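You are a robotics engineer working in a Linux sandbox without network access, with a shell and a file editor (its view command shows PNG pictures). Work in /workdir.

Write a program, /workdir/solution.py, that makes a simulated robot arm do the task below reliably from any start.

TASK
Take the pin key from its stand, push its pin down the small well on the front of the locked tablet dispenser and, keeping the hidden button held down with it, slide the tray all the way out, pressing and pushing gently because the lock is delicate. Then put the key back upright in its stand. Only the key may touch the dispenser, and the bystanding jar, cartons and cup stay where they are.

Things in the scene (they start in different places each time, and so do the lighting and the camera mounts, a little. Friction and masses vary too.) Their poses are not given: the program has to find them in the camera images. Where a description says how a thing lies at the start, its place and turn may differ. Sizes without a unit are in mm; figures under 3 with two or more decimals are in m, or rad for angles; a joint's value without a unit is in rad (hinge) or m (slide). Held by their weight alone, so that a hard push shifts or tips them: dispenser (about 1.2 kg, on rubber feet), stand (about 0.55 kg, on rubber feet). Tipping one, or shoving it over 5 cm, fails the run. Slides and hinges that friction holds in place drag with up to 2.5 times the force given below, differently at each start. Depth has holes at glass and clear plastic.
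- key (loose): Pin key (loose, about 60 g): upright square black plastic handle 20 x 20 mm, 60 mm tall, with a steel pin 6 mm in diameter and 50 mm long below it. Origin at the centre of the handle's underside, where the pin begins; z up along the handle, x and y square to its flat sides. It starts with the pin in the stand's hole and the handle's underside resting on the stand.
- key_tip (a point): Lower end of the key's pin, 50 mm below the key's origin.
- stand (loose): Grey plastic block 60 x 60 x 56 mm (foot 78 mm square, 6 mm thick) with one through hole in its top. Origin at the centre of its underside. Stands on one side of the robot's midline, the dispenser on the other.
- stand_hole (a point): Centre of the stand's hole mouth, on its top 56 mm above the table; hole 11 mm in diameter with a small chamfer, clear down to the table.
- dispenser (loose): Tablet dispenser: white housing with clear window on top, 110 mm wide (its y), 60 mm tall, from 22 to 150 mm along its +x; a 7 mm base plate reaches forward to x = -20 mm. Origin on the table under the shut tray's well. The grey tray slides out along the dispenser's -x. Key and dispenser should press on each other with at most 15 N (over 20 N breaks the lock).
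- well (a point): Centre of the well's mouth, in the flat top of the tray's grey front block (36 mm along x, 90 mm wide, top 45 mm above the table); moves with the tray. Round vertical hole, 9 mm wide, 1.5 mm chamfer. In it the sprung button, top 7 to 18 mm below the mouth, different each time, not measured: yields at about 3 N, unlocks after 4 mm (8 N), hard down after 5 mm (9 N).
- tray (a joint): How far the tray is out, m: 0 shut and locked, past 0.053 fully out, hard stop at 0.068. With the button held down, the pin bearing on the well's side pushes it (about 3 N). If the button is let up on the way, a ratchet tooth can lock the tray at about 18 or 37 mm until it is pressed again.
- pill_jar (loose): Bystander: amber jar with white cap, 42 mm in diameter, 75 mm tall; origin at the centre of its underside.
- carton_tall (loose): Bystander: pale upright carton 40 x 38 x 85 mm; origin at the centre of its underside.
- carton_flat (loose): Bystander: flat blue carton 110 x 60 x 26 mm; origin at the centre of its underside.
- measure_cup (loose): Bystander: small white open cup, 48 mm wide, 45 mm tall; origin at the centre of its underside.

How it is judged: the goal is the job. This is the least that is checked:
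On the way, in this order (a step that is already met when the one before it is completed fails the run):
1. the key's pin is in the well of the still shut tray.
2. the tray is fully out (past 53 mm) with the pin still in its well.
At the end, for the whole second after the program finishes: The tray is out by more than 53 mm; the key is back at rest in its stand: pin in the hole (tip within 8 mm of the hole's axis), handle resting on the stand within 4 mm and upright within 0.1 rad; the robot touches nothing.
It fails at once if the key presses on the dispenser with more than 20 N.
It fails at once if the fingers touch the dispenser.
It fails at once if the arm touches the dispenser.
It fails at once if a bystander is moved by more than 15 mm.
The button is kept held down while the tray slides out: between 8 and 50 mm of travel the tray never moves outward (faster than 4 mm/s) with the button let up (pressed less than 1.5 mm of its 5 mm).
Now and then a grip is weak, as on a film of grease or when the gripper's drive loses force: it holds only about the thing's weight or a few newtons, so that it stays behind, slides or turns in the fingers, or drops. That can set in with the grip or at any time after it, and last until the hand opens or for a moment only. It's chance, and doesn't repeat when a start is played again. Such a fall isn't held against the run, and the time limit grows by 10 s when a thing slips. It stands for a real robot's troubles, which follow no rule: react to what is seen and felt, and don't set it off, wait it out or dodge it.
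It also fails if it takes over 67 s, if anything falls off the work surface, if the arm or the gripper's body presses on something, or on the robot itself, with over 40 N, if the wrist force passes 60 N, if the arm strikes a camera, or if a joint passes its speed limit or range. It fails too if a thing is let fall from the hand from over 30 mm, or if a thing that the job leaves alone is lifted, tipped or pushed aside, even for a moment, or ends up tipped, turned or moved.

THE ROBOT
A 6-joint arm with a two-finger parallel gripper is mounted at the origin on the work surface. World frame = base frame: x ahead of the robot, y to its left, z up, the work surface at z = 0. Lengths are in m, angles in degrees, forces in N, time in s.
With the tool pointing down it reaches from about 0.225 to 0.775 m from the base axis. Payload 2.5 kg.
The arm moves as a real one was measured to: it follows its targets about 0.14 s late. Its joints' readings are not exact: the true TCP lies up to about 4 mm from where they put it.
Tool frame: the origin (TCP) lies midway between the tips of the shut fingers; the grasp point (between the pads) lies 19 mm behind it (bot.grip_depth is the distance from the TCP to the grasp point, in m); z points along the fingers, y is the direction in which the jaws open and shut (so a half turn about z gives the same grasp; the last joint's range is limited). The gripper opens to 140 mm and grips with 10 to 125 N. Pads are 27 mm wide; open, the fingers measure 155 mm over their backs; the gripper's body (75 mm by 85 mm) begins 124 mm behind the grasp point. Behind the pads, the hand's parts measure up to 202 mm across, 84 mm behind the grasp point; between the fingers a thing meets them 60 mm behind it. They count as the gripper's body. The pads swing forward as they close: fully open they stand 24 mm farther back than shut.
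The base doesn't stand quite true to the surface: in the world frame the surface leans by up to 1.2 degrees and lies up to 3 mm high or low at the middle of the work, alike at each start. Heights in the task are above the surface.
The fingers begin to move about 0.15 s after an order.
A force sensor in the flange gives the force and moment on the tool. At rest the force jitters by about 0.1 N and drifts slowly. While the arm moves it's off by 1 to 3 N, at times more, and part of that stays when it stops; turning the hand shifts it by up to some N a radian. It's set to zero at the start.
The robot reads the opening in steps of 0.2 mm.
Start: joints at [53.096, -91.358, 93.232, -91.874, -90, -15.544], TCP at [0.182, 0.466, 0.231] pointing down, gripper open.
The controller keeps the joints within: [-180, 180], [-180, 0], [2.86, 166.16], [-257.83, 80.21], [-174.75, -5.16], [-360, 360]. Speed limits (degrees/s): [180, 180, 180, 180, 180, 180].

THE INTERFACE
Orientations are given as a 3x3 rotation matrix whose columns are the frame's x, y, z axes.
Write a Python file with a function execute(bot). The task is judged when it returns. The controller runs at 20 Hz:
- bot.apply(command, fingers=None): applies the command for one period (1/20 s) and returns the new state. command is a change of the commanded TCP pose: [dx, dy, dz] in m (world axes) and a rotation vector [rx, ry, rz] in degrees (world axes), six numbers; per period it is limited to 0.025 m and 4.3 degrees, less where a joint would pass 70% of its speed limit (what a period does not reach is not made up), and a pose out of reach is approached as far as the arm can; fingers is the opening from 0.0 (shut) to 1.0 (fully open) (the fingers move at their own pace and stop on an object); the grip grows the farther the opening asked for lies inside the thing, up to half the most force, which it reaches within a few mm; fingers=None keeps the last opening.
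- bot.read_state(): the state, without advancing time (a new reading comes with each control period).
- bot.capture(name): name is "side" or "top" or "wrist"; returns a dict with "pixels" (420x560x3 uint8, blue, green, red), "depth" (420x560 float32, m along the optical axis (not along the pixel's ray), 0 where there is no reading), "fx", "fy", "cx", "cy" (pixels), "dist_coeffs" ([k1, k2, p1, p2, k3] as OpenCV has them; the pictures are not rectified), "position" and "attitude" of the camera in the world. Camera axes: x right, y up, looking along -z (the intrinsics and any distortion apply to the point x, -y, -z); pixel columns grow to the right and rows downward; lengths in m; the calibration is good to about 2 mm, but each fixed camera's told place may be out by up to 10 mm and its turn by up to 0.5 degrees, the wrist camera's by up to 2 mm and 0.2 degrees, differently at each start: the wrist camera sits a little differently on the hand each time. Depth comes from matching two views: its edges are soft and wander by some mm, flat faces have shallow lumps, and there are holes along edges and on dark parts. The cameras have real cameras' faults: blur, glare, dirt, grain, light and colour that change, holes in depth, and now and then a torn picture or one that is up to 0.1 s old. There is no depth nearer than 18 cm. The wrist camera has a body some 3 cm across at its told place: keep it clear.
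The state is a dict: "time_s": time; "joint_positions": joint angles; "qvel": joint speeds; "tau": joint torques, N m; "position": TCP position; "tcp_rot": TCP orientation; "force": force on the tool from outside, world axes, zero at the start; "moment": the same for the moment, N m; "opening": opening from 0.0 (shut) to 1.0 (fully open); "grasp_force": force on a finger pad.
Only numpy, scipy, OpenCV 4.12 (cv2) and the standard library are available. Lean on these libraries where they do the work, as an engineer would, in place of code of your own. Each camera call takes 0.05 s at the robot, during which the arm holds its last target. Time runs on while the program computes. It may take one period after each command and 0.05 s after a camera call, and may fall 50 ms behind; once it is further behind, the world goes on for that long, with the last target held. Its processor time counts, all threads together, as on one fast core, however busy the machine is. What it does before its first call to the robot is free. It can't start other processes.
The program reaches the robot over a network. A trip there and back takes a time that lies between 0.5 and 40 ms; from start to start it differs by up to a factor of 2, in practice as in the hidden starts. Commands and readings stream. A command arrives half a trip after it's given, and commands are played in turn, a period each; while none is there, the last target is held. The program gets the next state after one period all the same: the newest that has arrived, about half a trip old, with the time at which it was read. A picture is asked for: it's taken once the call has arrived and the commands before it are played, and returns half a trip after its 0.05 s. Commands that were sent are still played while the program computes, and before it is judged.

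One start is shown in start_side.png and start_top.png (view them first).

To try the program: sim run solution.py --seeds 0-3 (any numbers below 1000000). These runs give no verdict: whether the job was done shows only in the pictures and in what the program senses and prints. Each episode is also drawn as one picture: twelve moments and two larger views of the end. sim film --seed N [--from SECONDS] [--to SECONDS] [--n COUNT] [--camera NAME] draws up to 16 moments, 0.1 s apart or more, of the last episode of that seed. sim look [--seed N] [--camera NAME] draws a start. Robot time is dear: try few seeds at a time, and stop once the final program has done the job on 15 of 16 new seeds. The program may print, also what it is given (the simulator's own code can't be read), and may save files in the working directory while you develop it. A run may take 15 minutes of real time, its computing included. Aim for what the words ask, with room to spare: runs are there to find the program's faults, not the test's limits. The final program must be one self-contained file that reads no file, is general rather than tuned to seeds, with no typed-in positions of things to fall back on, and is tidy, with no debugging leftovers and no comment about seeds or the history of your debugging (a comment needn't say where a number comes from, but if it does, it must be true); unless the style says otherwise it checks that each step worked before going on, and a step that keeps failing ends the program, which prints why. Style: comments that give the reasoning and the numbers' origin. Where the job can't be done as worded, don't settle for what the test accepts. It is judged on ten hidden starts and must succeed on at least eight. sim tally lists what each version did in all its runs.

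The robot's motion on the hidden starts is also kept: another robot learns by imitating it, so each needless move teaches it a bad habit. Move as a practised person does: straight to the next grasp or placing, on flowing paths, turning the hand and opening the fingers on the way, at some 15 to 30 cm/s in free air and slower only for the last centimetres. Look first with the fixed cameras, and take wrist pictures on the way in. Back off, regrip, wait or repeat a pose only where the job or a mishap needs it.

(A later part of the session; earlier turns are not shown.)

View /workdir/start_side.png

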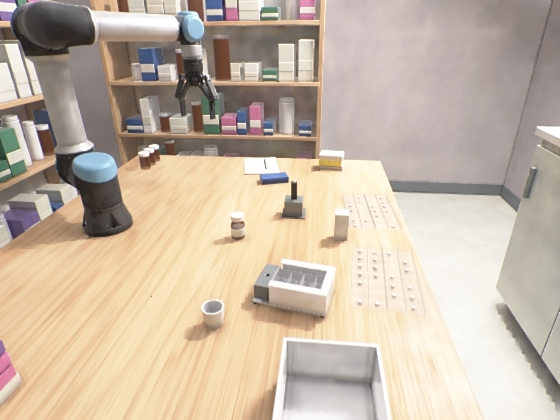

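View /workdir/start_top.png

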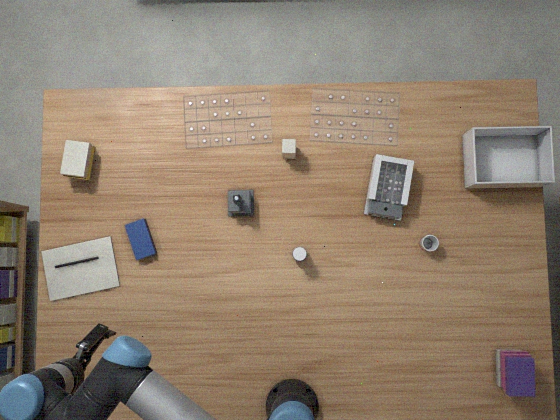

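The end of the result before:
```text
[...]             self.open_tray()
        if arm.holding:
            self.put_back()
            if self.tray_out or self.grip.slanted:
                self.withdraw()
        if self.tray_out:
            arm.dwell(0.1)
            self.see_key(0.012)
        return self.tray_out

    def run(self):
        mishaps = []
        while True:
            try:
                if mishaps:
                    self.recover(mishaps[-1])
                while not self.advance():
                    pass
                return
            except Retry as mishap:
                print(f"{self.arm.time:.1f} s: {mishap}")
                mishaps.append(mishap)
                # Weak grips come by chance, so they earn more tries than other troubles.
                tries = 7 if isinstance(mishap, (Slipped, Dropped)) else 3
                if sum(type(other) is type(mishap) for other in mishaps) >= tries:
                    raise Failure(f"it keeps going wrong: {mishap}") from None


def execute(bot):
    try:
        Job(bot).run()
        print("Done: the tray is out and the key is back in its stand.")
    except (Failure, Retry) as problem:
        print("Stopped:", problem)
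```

```bash
cd /workdir; cat > t10.py <<'E'
import pickle,glob
from solution import *
np.set_printoptions(precision=1,suppress=True,linewidth=250);ims=[];E=[]
for f in sorted(glob.glob('d/r*.pkl')):
    g=pickle.load(open(f,'rb'));T=[c for n,c,s in g['pics'] if n=='top']
    c=dict(T[0],depth=np.where(T[0]['depth']>0,T[0]['depth'],T[min(1,len(T)-1)]['depth']))
    st,w,a=survey(View(c,np.eye(3)));W=[(c,s) for n,c,s in g['pics'] if n=='wrist']
    v=View(W[2][0],np.eye(3));k=find_cap(v,v.above_table(st,.1185),.032)
    L=[(c,s) for c,s in W if s['opening']<.16 and s['position'][2]>.15 and np.linalg.norm(s['position'][:2]-w[:2])<.035]
    if len(L)<2:continue
    v=View(L[1][0],np.eye(3));h=find_hole(v,w,.045,.005,.024);E.append(np.r_[(k-st)[:2],(h-w)[:2]]*1e3)
    P=grid(np.zeros(3),.024,.00016)@attitude(a,0).T+h;im=v.sample(P,L[1][0]['pixels']);im=cv2.normalize(im,None,0,255,cv2.NORM_MINMAX);cv2.circle(im,(150,150),38,(0,0,255));cv2.putText(im,'%.2f'%HOLE[-1],(5,20),0,.7,(0,0,255),2);ims.append((HOLE[-1],im))
E=np.array(E);print(E.T);D=E[:,2:]-E[:,:2];print(D.T,D.mean(0),D.std(0),E.mean(0))
ims=[i for _,i in sorted(ims,key=lambda t:t[0])][:18];cv2.imwrite('o.png',np.vstack([np.hstack(ims[i:i+6]) for i in(0,6,12)]))
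E
python3 t10.py
```

View /workdir/o.png

```text
[[ -3.9   2.3   2.9  -3.5   1.   15.5  11.8   8.6  -1.2   6.5   0.8  -9.5  -1.3   6.3  -0.    7.1   2.1   5.2  12.5 -14.4  -9.2   7.7  -6.4   8.2  -4.7   4.9]
 [-15.8   4.5  -3.9   1.2  -7.5  -4.9   0.8  -0.1  -9.1   4.    5.    0.2  -2.9   0.2  -9.8  -5.7   5.4   8.9 -11.6  -5.9  -8.7 -12.8  -8.4  -2.3  -2.6  12.8]
 [ -4.4   1.6   3.6  -3.6   0.8  12.4   7.6  10.    2.    7.6   4.4  -8.8   0.4  11.2   0.4   4.8   2.4   8.4  15.2  -6.4  -9.2  11.2  -4.8  14.4   1.2   2.4]
 [-12.4  -4.  -16.8  -1.2 -14.   -4.   -1.6   4.4  -2.4   1.6   6.8  -5.2 -10.   -1.6  -6.4 -13.2   1.6   5.2 -11.2  -9.2 -13.2 -16.4 -10.8  -0.8   3.2   8.4]]
[[ -0.5  -0.7   0.7  -0.1  -0.2  -3.1  -4.2   1.4   3.2   1.1   3.6   0.7   1.7   4.9   0.4  -2.3   0.3   3.2   2.7   8.    0.    3.5   1.6   6.2   5.9  -2.5]
 [  3.4  -8.5 -12.9  -2.4  -6.5   0.9  -2.4   4.5   6.7  -2.4   1.8  -5.4  -7.1  -1.8   3.4  -7.5  -3.8  -3.7   0.4  -3.3  -4.5  -3.6  -2.4   1.5   5.8  -4.4]] [ 1.4 -2.1] [2.9 4.6] [ 1.9 -2.7  3.3 -4.7]
```

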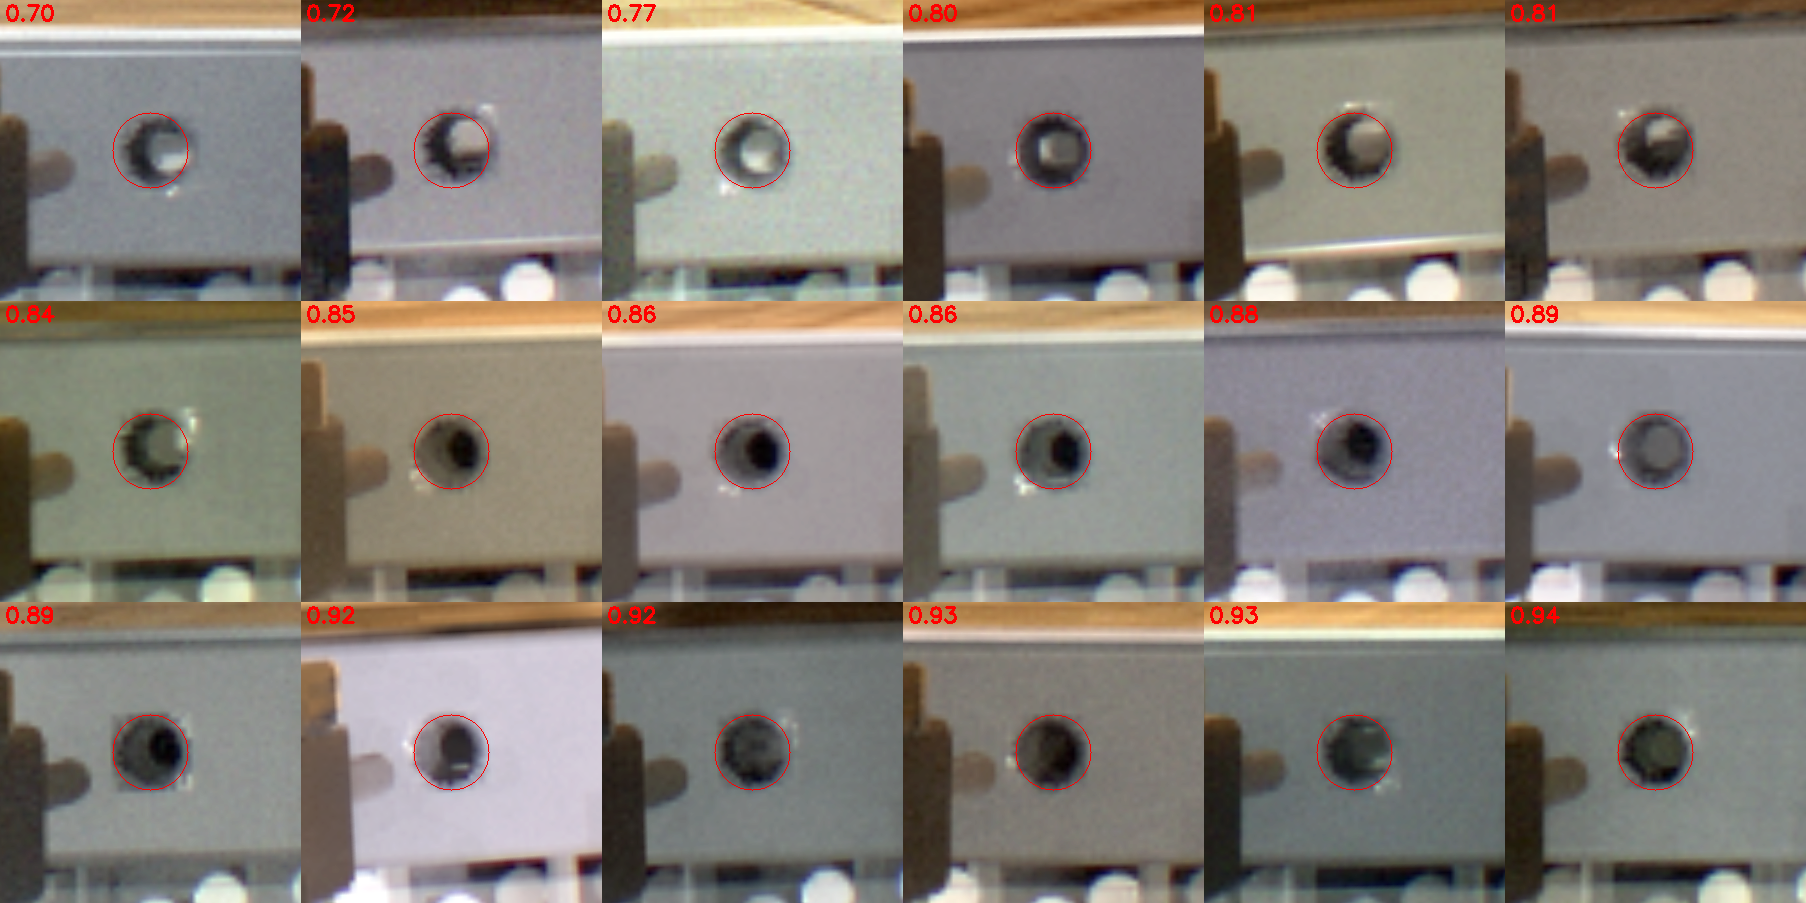

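```bash
cd /workdir; python3 - <<'E'
s=open('solution.py').read()
def rep(a,b):
    global s
    assert s.count(a)==1,a
    s=s.replace(a,b)
rep("""    score = cv2.matchTemplate(view.sample(points), template, cv2.TM_CCOEFF_NORMED)
    centre, match = best_match(points, score)
""","""    # Bright spots under 7 mm are erased first: the button and the chamfer often glint.
    spot = cv2.getStructuringElement(cv2.MORPH_ELLIPSE, (17, 17))
    tone = cv2.morphologyEx(view.sample(points), cv2.MORPH_OPEN, spot)
    centre, match = best_match(points, cv2.matchTemplate(tone, template, cv2.TM_CCOEFF_NORMED))
""")
rep("""            cap, yaw = self.see_key(0.028)
            lowest = cap[2]
""","""            rough = self.stand
            cap, yaw = self.see_key(0.032)
            lowest = cap[2]
            if self.grip is None:
                # The top camera's error, up to 2 cm, is nearly the same at the well.
                self.well = self.well + self.stand - rough
""")
rep("see_hole(hole, 0.024)","see_hole(hole, 0.022)")
rep("""        arm.follow(self.lift(), overlap=0.15)

""","""        # 35 mm up, the well comes into sight past the pin and shows where the tray is.
        self.lift()
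        while self.tip()[2] < self.well[2] + 0.035:
            arm.tick()

""")
open('solution.py','w').write(s)
E
python3 t10.py | tail -2
```

View /workdir/o.png

```text
[[ -0.9  -0.7   0.7  -0.1  -0.2  -3.1  -4.2   1.4   3.2   1.1   3.6   0.7   1.7   4.9   0.4  -2.7   0.3   3.2   2.7   8.    0.    3.5   1.6   6.2   5.9  -2.5]
 [  3.8  -8.5 -12.9  -2.4  -6.9   0.9  -2.4   4.5   6.7  -2.4   1.8  -5.4  -7.1  -1.8   3.4  -7.1  -3.8  -3.7   0.4  -3.3  -4.5  -3.6  -2.4   1.5   5.8  -4. ]] [ 1.3 -2. ] [2.9 4.6] [ 1.9 -2.7  3.2 -4.7]
```

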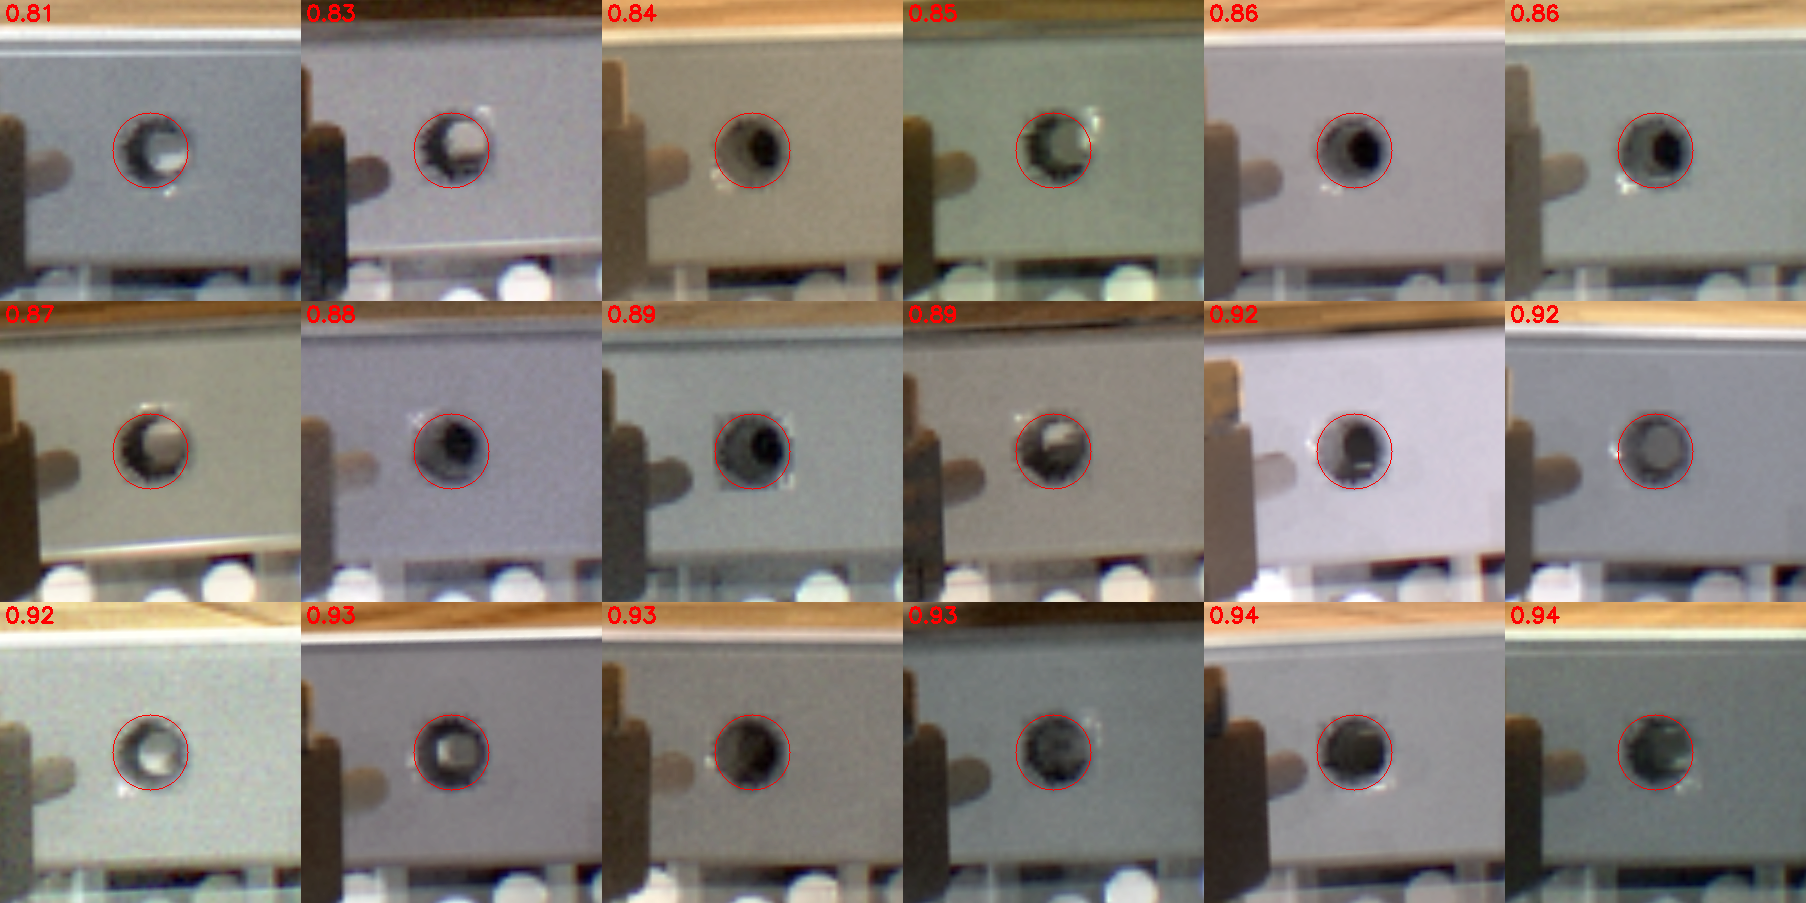

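```bash
cd /workdir; cp solution.py dbg_version.py; python3 - <<'E'
s=''.join(l for l in open('solution.py') if '# DBG' not in l)
def rep(a,b):
    global s
    assert s.count(a)==1,a
    s=s.replace(a,b)
rep('''to about a centimetre. The wrist camera then
measures both the held key and the hole it must enter, so that the errors of the camera's mount
and of the arm's joints cancel. The last millimetres go by force.
''','''to a centimetre or two. The wrist camera then
measures both the held key and the hole it must enter, so that the errors of the camera's mount
and of the arm's joints cancel. The last millimetres go by force. The grip is watched throughout
(finger force, opening, pictures) and renewed when it fails.
''')
rep("FAST = 0.27\n","FAST = 0.27                 # in free air\n")
rep("            # Friction on the well's side can hide 3 N of the button's 9; less than that is a slip.\n","            # Below 4.8 N the button is less than 1.5 mm down. Friction on the well's side alone\n            # can take the reading down to 6 or 7 N; there only the camera can tell a short slip.\n")
rep("            # In between, only the camera can tell friction from a short slip.\n","")
rep("            if let_up or np.linalg.norm(push) > 14.8:\n","            if let_up or np.linalg.norm(push) > 14.8:\n                # Take back the travel that is ordered but not yet made, and 1 mm of load.\n")
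rep("            # The task allows the handle 4 mm above the stand.\n","            # The handle counts as resting on the stand within 4 mm.\n")
rep("    def lift(self):\n","    def lift(self):\n        \"\"\"Head straight up to the carrying height.\"\"\"\n")
rep("    def check_slide(self):\n","    def check_slide(self):\n        \"\"\"Look how far the key has slid. The lean is kept: with the pin in a hole, the hole and\n        its shadow confuse the handle's edge.\"\"\"\n")
rep("""        # Check the grip while the pin is still in the stand, where a slip does no harm. The hole's
        # shadow hides the handle's edge here, so the lean is left for later.
""","""        # Check the grip while the pin is still in the stand, where a slip does no harm. At the
        # picture the hand is about 1 cm up, so a key that stays behind shows clearly.
""")
rep("    def take_key(self):\n","    def take_key(self):\n        \"\"\"Grip the key in its stand and begin to lift it.\"\"\"\n")
rep("    def press_button(self):\n","    def press_button(self):\n        \"\"\"Go down the well until the button is on its hard stop.\"\"\"\n")
rep("    def slide_tray(self):\n","    def slide_tray(self):\n        \"\"\"Pull the tray out while the pin keeps the button on its stop.\"\"\"\n")
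rep("    def put_back(self):\n","    def put_back(self):\n        \"\"\"Seat the key in its stand and let go. After an early slip its pin is still in there.\"\"\"\n")
rep("    def close(self):\n","    def close(self):\n        \"\"\"Shut the fingers on the handle; they start 0.15 s late. Its flats read 16 to 20 mm.\"\"\"\n")
rep("        self.bias = np.median(free[-5:], axis=0)\n","        self.bias = np.median(free[-5:], axis=0)\n        # Stopping at 3 N from 6 mm/s overshoots by about 1 mm, which the lock's rim can bear.\n")
rep("""            sink = np.clip((left - pending""","""            # Slow down so as to land at 6 mm/s.
            sink = np.clip((left - pending""")
rep("    if match < 0.65:\n","    if match < 0.65:        # a cap scores over 0.9, other things under 0.5\n".replace(", other things under 0.5",""))
rep("    if match < 0.6:\n","    if match < 0.6:         # a hole scores 0.8 or more\n")
rep("    if score.max() < 0.22:\n","    if score.max() < 0.22:      # it scores about 0.5\n")
rep("    if score.max() < 0.35:\n","    if score.max() < 0.35:      # it scores 0.55 to 0.9, other things under 0.3\n")
rep("        self.shut_well = None\n","        self.shut_well = None       # where the well was when the pin first went in\n")
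rep("        self.bias = np.zeros(3)\n","        self.bias = np.zeros(3)     # the force sensor's offset\n")
open('solution.py','w').write(s)
E
awk 'length>100{print FILENAME": "FNR}' solution.py
cat > f3.py <<'E'

_init=Job.__init__;_ct=Job.carry_to;_tick=Arm.tick;S={}
def _i(self,bot): _init(self,bot);S['job']=self
Job.__init__=_i
def _c(self,hole,height,*a):
    h=_ct(self,hole,height,*a)
    if height==WELL_TOP:
        S['n']=S.get('n',0)+1
        e=[0,.009,.0037][S['n']] if S['n']<3 else 0
        self.arm.follow(self.aim_tip(h+[0,e,.003]));print('INJECTED aim error',e)
    return h
Job.carry_to=_c
def _t(self,*a):
    _tick(self,*a);j=S.get('job')
    if j and j.shut_well is not None and 'slip' not in S and np.linalg.norm((j.tip()-j.shut_well)[:2])>.024:
        S['slip']=1;self.squeeze=10
Arm.tick=_t
E
cat solution.py hook.py f3.py > dev3.py; sim run dev3.py --seeds 40-41 > log; python3 sm.py log
```

```text
seed 40: ran (28.06 s, 0.12 s of it while the program computed)
  peaks : {'wrist_N': 15.11, 'joint_speed': 0.23}
    INJECTED aim error 0.009
    11.3 s: the pin does not go into the hole
    INJECTED aim error 0.0037
    16.8 s: the pin does not go into the hole
    INJECTED aim error 0
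    24.8 s: the key let the button up; gripping anew
    26.8 s: the pin jams before the button is down
    Stopped: it keeps going wrong: the pin jams before the button is down
    d/r59759.pkl 
seed 41: ran (30.41 s, 0.11 s of it while the program computed)
  peaks : {'wrist_N': 13.31, 'joint_speed': 0.29}
    INJECTED aim error 0.009
    13.1 s: the pin does not go into the hole
    INJECTED aim error 0.0037
    21.6 s: the key let the button up; gripping anew
    23.5 s: the pin jams before the button is down
    INJECTED aim error 0
    29.1 s: the pin jams before the button is down
    Stopped: it keeps going wrong: the pin jams before the button is down
    d/r99139.pkl 
2 run
```

```bash
cd /workdir; python3 tr.py d/r59759.pkl 8.4 9.8;python3 tr.py d/r59759.pkl 13.9 16.8 2; python3 tr.py d/r59759.pkl 24.5 27;python3 tr.py d/r99139.pkl 26.6 29.2 2
```

```text
8.43 _t           v [   0.0   -0.0   -6.0] tip [  -2.1    6.7    2.9] F [  -0.4    0.2   -1.2] 18.3 60.8
8.48 _t           v [   0.0   -0.0   -6.0] tip [  -2.3    7.7    2.9] F [   0.4   -0.2   -1.1] 18.3 60.8
8.53 _t           v [   0.0   -0.0   -6.0] tip [  -2.5    8.2    2.8] F [   0.4   -0.4   -0.6] 18.3 60.8
8.58 _t           v [   0.0   -0.0   -6.0] tip [  -2.6    8.4    2.5] F [  -0.1   -0.8   -0.6] 18.3 60.8
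8.63 _t           v [   0.0   -0.0   -6.0] tip [  -2.6    8.5    2.3] F [  -0.1   -0.9   -1.1] 18.3 60.8
8.68 _t           v [   0.0   -0.0   -6.0] tip [  -2.6    8.6    2.0] F [   0.0   -0.5   -0.9] 18.3 60.8
8.73 _t           v [   0.0   -0.0   -6.0] tip [  -2.6    8.6    1.7] F [  -0.1   -0.5   -1.0] 18.3 60.8
8.78 _t           v [   0.0   -0.0   -6.0] tip [  -2.6    8.6    1.4] F [   0.2   -0.2   -0.8] 18.3 60.8
8.83 _t           v [   0.0   -0.0   -6.0] tip [  -2.7    8.6    1.1] F [  -0.1    0.4    0.1] 18.3 60.8
8.88 _t           v [   0.0   -0.0   -6.0] tip [  -2.7    8.6    0.8] F [  -0.1    0.4    0.0] 18.3 60.8
8.93 _t           v [   0.0   -0.0   -6.0] tip [  -2.7    8.6    0.5] F [  -0.1    0.1    0.2] 18.3 60.8
8.98 _t           v [   0.0   -0.0   -6.0] tip [  -2.7    8.6    0.2] F [   0.3   -0.2    0.3] 18.3 60.8
9.03 _t           v [   0.0   -0.0   -6.0] tip [  -2.6    8.6   -0.1] F [  -0.6    0.2    3.7] 18.3 61.2
9.08 _t           v [  -0.0    0.0    2.2] tip [  -2.5    8.6   -0.2] F [  -1.3    0.4    6.0] 18.3 61.5
9.13 _t           v [  -0.3    0.2    6.0] tip [  -2.5    8.6   -0.2] F [  -2.1    0.8    7.2] 18.3 61.6
9.18 _t           v [  -0.8    0.7    6.0] tip [  -2.5    8.6   -0.2] F [  -1.7    0.5    6.6] 18.3 61.6
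9.23 _t           v [  -0.5    0.4    6.0] tip [  -2.5    8.6   -0.1] F [  -1.2    0.5    4.8] 18.3 61.3
9.28 _t           v [  -0.2    0.2    5.3] tip [  -2.6    8.6   -0.0] F [  -0.8    0.1    3.0] 18.3 61.1
9.33 _t           v [  -0.0    0.0    0.1] tip [  -2.7    8.6    0.1] F [   0.1    0.4    0.6] 18.3 60.8
9.38 _t           v [   0.0   -0.0   -6.0] tip [  -2.7    8.7    0.1] F [  -0.1    0.1    0.3] 18.3 60.8
9.43 _t           v [   0.0   -0.0   -6.0] tip [  -2.7    8.7    0.2] F [  -0.2    0.2    0.4] 18.3 60.8
9.48 _t           v [   0.0   -0.0   -6.0] tip [  -2.7    8.7    0.1] F [  -0.2    0.2    0.5] 18.3 60.8
9.53 _t           v [   0.0   -0.0   -6.0] tip [  -2.7    8.6   -0.0] F [  -0.4    0.2    3.6] 18.3 61.1
9.58 _t           v [  -0.0    0.0    1.7] tip [  -2.6    8.6   -0.1] F [  -1.2    0.3    5.8] 18.3 61.4
9.63 _t           v [  -0.2    0.1    6.0] tip [  -2.6    8.6   -0.2] F [  -1.4    0.3    7.1] 18.3 61.5
9.68 _t           v [  -0.3    0.2    6.0] tip [  -2.6    8.6   -0.2] F [  -1.8    0.6    6.3] 18.3 61.5
9.73 _t           v [  -0.6    0.4    6.0] tip [  -2.6    8.6   -0.1] F [  -1.1   -0.0    4.4] 18.3 61.3
9.78 _t           v [  -0.1    0.1    4.2] tip [  -2.7    8.6   -0.0] F [  -0.8   -0.1    2.2] 18.3 61.0
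13.91 _t           v [   0.0   -0.0   -6.0] tip [  -0.9    2.8    2.9] F [   0.0    0.2    0.6] 18.3 60.8
14.01 _t           v [   0.0   -0.0   -6.0] tip [  -1.0    3.4    2.8] F [   0.4   -0.3    0.8] 18.3 60.8
14.11 _t           v [   0.0   -0.0   -6.0] tip [  -1.1    3.5    2.2] F [  -0.0   -0.1    0.4] 18.3 60.8
14.21 _t           v [   0.0   -0.0   -6.0] tip [  -1.1    3.5    1.7] F [   0.5   -0.2    0.4] 18.3 60.8
14.31 _t           v [   0.0   -0.0   -6.0] tip [  -1.1    3.5    1.1] F [   0.4    0.1    0.6] 18.3 60.8
14.41 _t           v [   0.0   -0.0   -6.0] tip [  -1.1    3.6    0.5] F [  -0.1    0.2   -0.1] 18.3 60.8
14.51 _t           v [   0.0   -0.0   -6.0] tip [  -1.1    3.5   -0.1] F [  -0.4    0.7    2.5] 18.3 61.1
14.61 _t           v [  -0.1    0.3    4.6] tip [  -0.9    3.5   -0.3] F [  -1.0    0.4    5.5] 18.3 61.4
14.71 _t           v [  -0.4    0.5    6.0] tip [  -0.9    3.5   -0.3] F [  -1.0    0.9    4.7] 18.3 61.4
14.81 _t           v [  -0.0    0.1    1.2] tip [  -1.0    3.5   -0.1] F [  -0.7    0.7    2.2] 18.3 61.0
14.91 _t           v [   0.0   -0.0   -6.0] tip [  -1.1    3.6    0.1] F [  -0.2    0.3    0.5] 18.3 60.9
15.01 _t           v [   0.0   -0.0   -6.0] tip [  -1.1    3.6   -0.1] F [  -0.2    0.5    2.5] 18.3 60.9
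15.11 _t           v [  -0.0    0.0    2.9] tip [  -1.0    3.5   -0.3] F [  -1.3    1.2    5.3] 18.3 61.4
15.21 _t           v [  -0.2    0.2    6.0] tip [  -0.9    3.5   -0.3] F [  -1.0    0.7    4.9] 18.3 61.4
15.31 _t           v [  -0.0    0.0    1.1] tip [  -1.1    3.6   -0.1] F [  -0.5    0.8    2.4] 18.3 61.0
15.41 _t           v [   0.0   -0.0   -5.8] tip [  -1.1    3.6    0.1] F [   0.0    0.7    0.6] 18.3 60.9
15.51 _t           v [   0.0   -0.0   -5.2] tip [  -1.1    3.6   -0.1] F [  -0.3    0.3    2.6] 18.3 60.9
15.61 _t           v [  -0.0    0.1    3.5] tip [  -1.0    3.5   -0.3] F [  -0.8    0.2    4.6] 18.3 61.4
15.71 _t           v [  -0.3    0.2    5.4] tip [  -1.0    3.5   -0.3] F [  -0.8    0.3    4.8] 18.3 61.4
15.81 _t           v [  -0.0    0.0    2.0] tip [  -1.1    3.6   -0.1] F [  -0.6   -0.1    2.3] 18.3 61.0
15.91 _t           v [   0.0   -0.0   -6.0] tip [  -1.1    3.6    0.1] F [  -0.0    0.3    0.4] 18.3 60.8
16.01 _t           v [   0.0   -0.0   -6.0] tip [  -1.1    3.6   -0.0] F [  -0.4    0.1    2.4] 18.3 60.9
16.11 _t           v [  -0.1    0.1    3.1] tip [  -1.0    3.5   -0.3] F [  -0.9    0.1    5.0] 18.3 61.4
16.21 _t           v [  -0.3    0.1    6.0] tip [  -1.0    3.5   -0.3] F [  -1.0    0.0    4.7] 18.3 61.4
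16.31 _t           v [  -0.0    0.0    1.1] tip [  -1.1    3.6   -0.1] F [  -0.5    0.2    2.3] 18.3 61.0
16.41 _t           v [   0.0   -0.0   -6.0] tip [  -1.1    3.6    0.1] F [  -0.1    0.1    0.8] 18.3 60.9
16.51 _t           v [   0.0   -0.0   -5.7] tip [  -1.1    3.6   -0.1] F [  -0.4    0.5    2.5] 18.3 60.9
16.61 _t           v [  -0.0    0.0    2.4] tip [  -1.0    3.5   -0.3] F [  -1.0    0.4    5.1] 18.3 61.4
16.71 _t           v [  -0.0    0.0    6.0] tip [  -1.0    3.5   -0.3] F [  -0.9    0.4    4.7] 18.3 61.4
24.53 _t           v [ -23.9    7.3   -0.5] tip [ -18.3   -0.1  -15.4] F [   6.9    1.0    8.2] 18.3 61.7
24.58 _t           v [ -23.9    7.3   -0.4] tip [ -19.5   -0.1  -15.4] F [   6.8    1.1    8.4] 18.3 61.7
24.63 _t           v [ -23.9    7.4   -0.3] tip [ -20.7   -0.0  -15.4] F [   6.4    1.2    8.5] 18.3 61.7
24.68 _t           v [ -23.9    7.5   -0.1] tip [ -22.0   -0.0  -15.4] F [   6.6    0.5    8.8] 18.3 61.7
24.73 _t           v [ -23.9    7.3   -0.3] tip [ -23.2   -0.0  -15.4] F [   6.7    0.9    8.6] 18.3 61.7
24.78 _t           v [ -23.9    7.3   -0.3] tip [ -24.5   -0.0  -15.4] F [   6.5    0.9    8.6] 18.3 61.7
24.83 _t           v [ 115.3  -35.5    0.7] tip [ -25.6   -0.0  -15.4] F [   6.1    0.9    7.6] 18.3 61.7
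24.88 _t           v [   0.0    0.0    0.0] tip [ -25.7    0.1  -15.4] F [   3.8    1.0    9.0] 18.3 62.0
24.93 _t           v [   0.0    0.0    0.0] tip [ -25.0   -0.0  -15.6] F [  -1.1    1.2   13.0] 18.3 62.4
24.98 _t           v [  -0.4    0.1    1.5] tip [ -24.4   -0.1  -15.7] F [  -4.3    1.7   15.6] 18.3 62.6
25.03 _t           v [  -3.0    0.9   11.4] tip [ -24.0   -0.1  -15.7] F [  -3.6    0.7   14.7] 18.3 62.7
25.08 _t           v [  -6.2    1.8   23.7] tip [ -23.7   -0.1  -15.6] F [  -3.8    0.8   12.9] 18.3 62.5
25.13 _t           v [  -7.5    2.2   29.0] tip [ -23.8   -0.1  -15.3] F [  -2.4    0.2    7.5] 18.3 61.9
25.18 _t           v [  -6.0    1.8   23.2] tip [ -24.0   -0.1  -14.8] F [  -1.8    0.1    7.5] 18.3 61.8
25.23 _t           v [  -2.8    0.8   10.8] tip [ -24.2   -0.1  -13.8] F [   0.0   -0.0    4.9] 18.3 61.5
25.28 _t           v [  -0.3    0.1    1.2] tip [ -24.4   -0.1  -12.9] F [   0.3   -0.5    2.0] 18.3 61.2
25.33 _t           v [   0.0    0.0    0.0] tip [ -24.8   -0.0  -12.4] F [  -0.2   -0.7   -0.6] 18.3 61.0
25.38 _t           v [   0.0    0.0    0.0] tip [ -25.0    0.0  -12.1] F [  -0.1   -0.5   -1.2] 18.3 61.0
25.43 _t           v [   0.0    0.0    0.0] tip [ -25.1    0.1  -11.9] F [   0.6   -0.6   -0.7] 18.3 61.0
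25.48 _t           v [   0.0    0.0    0.0] tip [ -25.1    0.1  -11.8] F [   0.7   -0.4   -0.7] 18.3 61.0
25.53 _t           v [   0.0    0.0    0.0] tip [ -25.1    0.1  -11.8] F [   1.1   -0.6   -1.1] 18.3 61.0
25.58 _t           v [   0.0    0.0    0.0] tip [ -25.1    0.0  -11.8] F [  -0.1   -0.4   -0.1] 23.4 0.0
25.63 _t           v [   0.0    0.0    0.0] tip [ -25.2    0.0  -11.8] F [  -0.2   -0.7   -0.5] 23.9 0.0
25.68 _t           v [   0.0    0.0    0.0] tip [ -25.1    0.0  -11.7] F [  -0.3   -0.9    0.6] 18.1 63.1
25.73 _t           v [   0.0    0.0    0.0] tip [ -25.1   -0.0  -11.7] F [  -0.1   -0.7    0.7] 18.1 62.6
25.78 _t           v [   0.0    0.0    0.0] tip [ -25.1    0.0  -11.7] F [  -0.2   -0.6    0.5] 18.1 62.6
25.90 _t           v [   0.0   -0.1  -11.0] tip [ -25.1    0.0  -12.7] F [  -0.2   -0.7    0.4] 18.1 62.6
25.95 _t           v [   0.0   -0.1  -11.0] tip [ -25.1    0.0  -12.8] F [  -0.4   -0.6    1.3] 18.1 62.7
26.00 _t           v [   0.0   -0.1  -11.0] tip [ -25.1   -0.0  -13.0] F [  -0.7   -0.8    2.2] 18.1 62.9
26.05 _t           v [   0.0   -0.1  -11.0] tip [ -25.1   -0.0  -13.4] F [  -0.9   -0.6    3.7] 18.1 63.0
26.10 _t           v [   0.0   -0.1  -11.0] tip [ -25.0   -0.1  -13.8] F [  -0.9   -0.3    5.1] 18.1 63.2
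26.15 _t           v [   0.0   -0.0   -4.7] tip [ -25.0   -0.1  -14.2] F [  -1.5   -0.4    6.6] 18.1 63.3
26.20 _t           v [   0.0   -0.0   -1.3] tip [ -25.0   -0.1  -14.6] F [  -1.8   -0.4    7.2] 18.1 63.4
26.25 _t           v [   0.0   -0.0   -1.3] tip [ -25.0   -0.1  -14.8] F [  -1.5   -0.3    7.7] 18.1 63.4
26.30 _t           v [   0.0   -0.0   -1.3] tip [ -24.9   -0.1  -15.0] F [  -2.0   -0.5    8.1] 18.1 63.5
26.35 _t           v [  -0.1   -0.0   -1.3] tip [ -24.9   -0.1  -15.2] F [  -2.1   -0.5    8.0] 18.1 63.5
26.40 _t           v [  -0.1   -0.0   -1.3] tip [ -24.9   -0.1  -15.3] F [  -2.3   -0.2    8.2] 18.1 63.5
26.45 _t           v [  -0.2    0.0   -1.3] tip [ -24.9   -0.1  -15.3] F [  -2.4   -0.4    9.2] 18.1 63.6
26.50 _t           v [  -0.4    0.0   -1.3] tip [ -24.9   -0.2  -15.3] F [  -2.2   -0.3   10.0] 18.1 63.6
26.55 _t           v [  -0.2    0.0   -1.3] tip [ -24.9   -0.2  -15.4] F [  -2.6   -0.1   10.5] 18.1 63.7
26.60 _t           v [  -0.4    0.1   -1.3] tip [ -24.9   -0.2  -15.4] F [  -2.7   -0.3   10.6] 18.1 63.7
26.65 _t           v [  -0.5    0.1   -1.3] tip [ -24.9   -0.2  -15.4] F [  -2.7    0.4   11.3] 18.1 63.8
26.70 _t           v [  -0.6    0.3   -1.3] tip [ -24.9   -0.2  -15.4] F [  -2.7   -0.3   11.5] 18.1 63.8
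26.75 _t           v [  -0.5    0.1   -1.3] tip [ -24.9   -0.2  -15.5] F [  -2.5    0.1   12.1] 18.1 63.9
26.60 _t           v [   0.0   -0.1   -6.0] tip [ -23.2    1.2    1.4] F [  -0.3    0.4    0.1] 17.8 62.3
26.70 _t           v [   0.0   -0.1   -6.0] tip [ -23.2    1.2    0.8] F [   0.3   -0.0    0.2] 17.8 62.3
26.80 _t           v [   0.0   -0.1   -6.0] tip [ -23.2    1.2    0.2] F [   0.3    0.4    0.1] 17.8 62.3
26.90 _t           v [   0.0   -0.1   -6.0] tip [ -23.2    1.2   -0.4] F [   0.3    0.4    0.4] 17.8 62.3
27.00 _t           v [   0.0   -0.1   -5.9] tip [ -23.1    1.2   -0.9] F [   0.0    0.8    0.2] 17.8 62.3
27.10 _t           v [   0.0   -0.1   -6.0] tip [ -23.3    1.3   -1.6] F [   0.0    0.6    0.4] 17.8 62.3
27.20 _t           v [   0.0   -0.1   -6.0] tip [ -23.3    1.3   -2.2] F [  -0.0    0.3    0.3] 17.8 62.3
27.30 _t           v [   0.0   -0.1   -6.0] tip [ -23.3    1.3   -2.8] F [   0.0    0.7   -0.0] 17.8 62.3
27.40 _t           v [   0.1   -0.1  -11.0] tip [ -23.3    1.3   -3.4] F [  -0.2    0.7    0.2] 17.8 62.3
27.50 _t           v [   0.1   -0.1  -11.0] tip [ -23.3    1.3   -4.1] F [  -0.3    0.8    0.3] 17.8 62.3
27.60 _t           v [   0.1   -0.1  -11.0] tip [ -23.3    1.3   -5.2] F [   0.2    0.9   -0.1] 17.8 62.3
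27.70 _t           v [   0.1   -0.1  -11.0] tip [ -23.3    1.3   -6.2] F [   0.4    0.1   -0.3] 17.8 62.3
27.80 _t           v [   0.1   -0.1  -11.0] tip [ -23.3    1.3   -7.3] F [   0.1    0.1    0.4] 17.8 62.3
27.90 _t           v [   0.1   -0.1  -11.0] tip [ -23.3    1.4   -8.4] F [  -0.5    0.0    0.1] 17.8 62.3
28.00 _t           v [   0.1   -0.1  -11.0] tip [ -23.3    1.3   -9.5] F [  -0.1    0.6    0.5] 17.8 62.3
28.10 _t           v [   0.1   -0.1  -11.0] tip [ -23.3    1.4  -10.6] F [  -0.7    0.7   -0.1] 17.8 62.3
28.20 _t           v [   0.1   -0.1  -11.0] tip [ -23.3    1.4  -11.7] F [  -0.3    1.1    0.9] 17.8 62.4
28.30 _t           v [   0.1   -0.1  -11.0] tip [ -23.2    1.4  -12.7] F [  -1.3    0.8    4.7] 17.8 62.8
28.40 _t           v [   0.0   -0.0   -3.4] tip [ -23.1    1.4  -13.5] F [  -1.7    0.6    7.4] 17.8 63.1
28.50 _t           v [  -0.3   -0.0   -1.3] tip [ -23.0    1.4  -14.0] F [  -2.5    0.7    8.4] 17.8 63.2
28.60 _t           v [  -0.5   -0.0   -1.3] tip [ -23.0    1.4  -14.3] F [  -3.0    0.4    8.5] 17.8 63.2
28.70 _t           v [  -0.7   -0.0   -1.3] tip [ -23.0    1.4  -14.4] F [  -2.8    0.4    8.7] 17.8 63.2
28.80 _t           v [  -0.5   -0.0   -1.3] tip [ -23.1    1.4  -14.5] F [  -2.6    0.2    9.4] 17.8 63.2
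28.90 _t           v [  -0.4   -0.0   -1.3] tip [ -23.1    1.4  -14.6] F [  -2.7    0.2   10.0] 17.8 63.4
29.00 _t           v [  -0.7   -0.0   -1.3] tip [ -23.1    1.4  -14.7] F [  -2.8    0.2   11.0] 17.8 63.5
29.10 _t           v [  -0.7   -0.1   -1.3] tip [ -23.1    1.4  -14.7] F [  -2.7    0.2   11.8] 17.8 63.6
```

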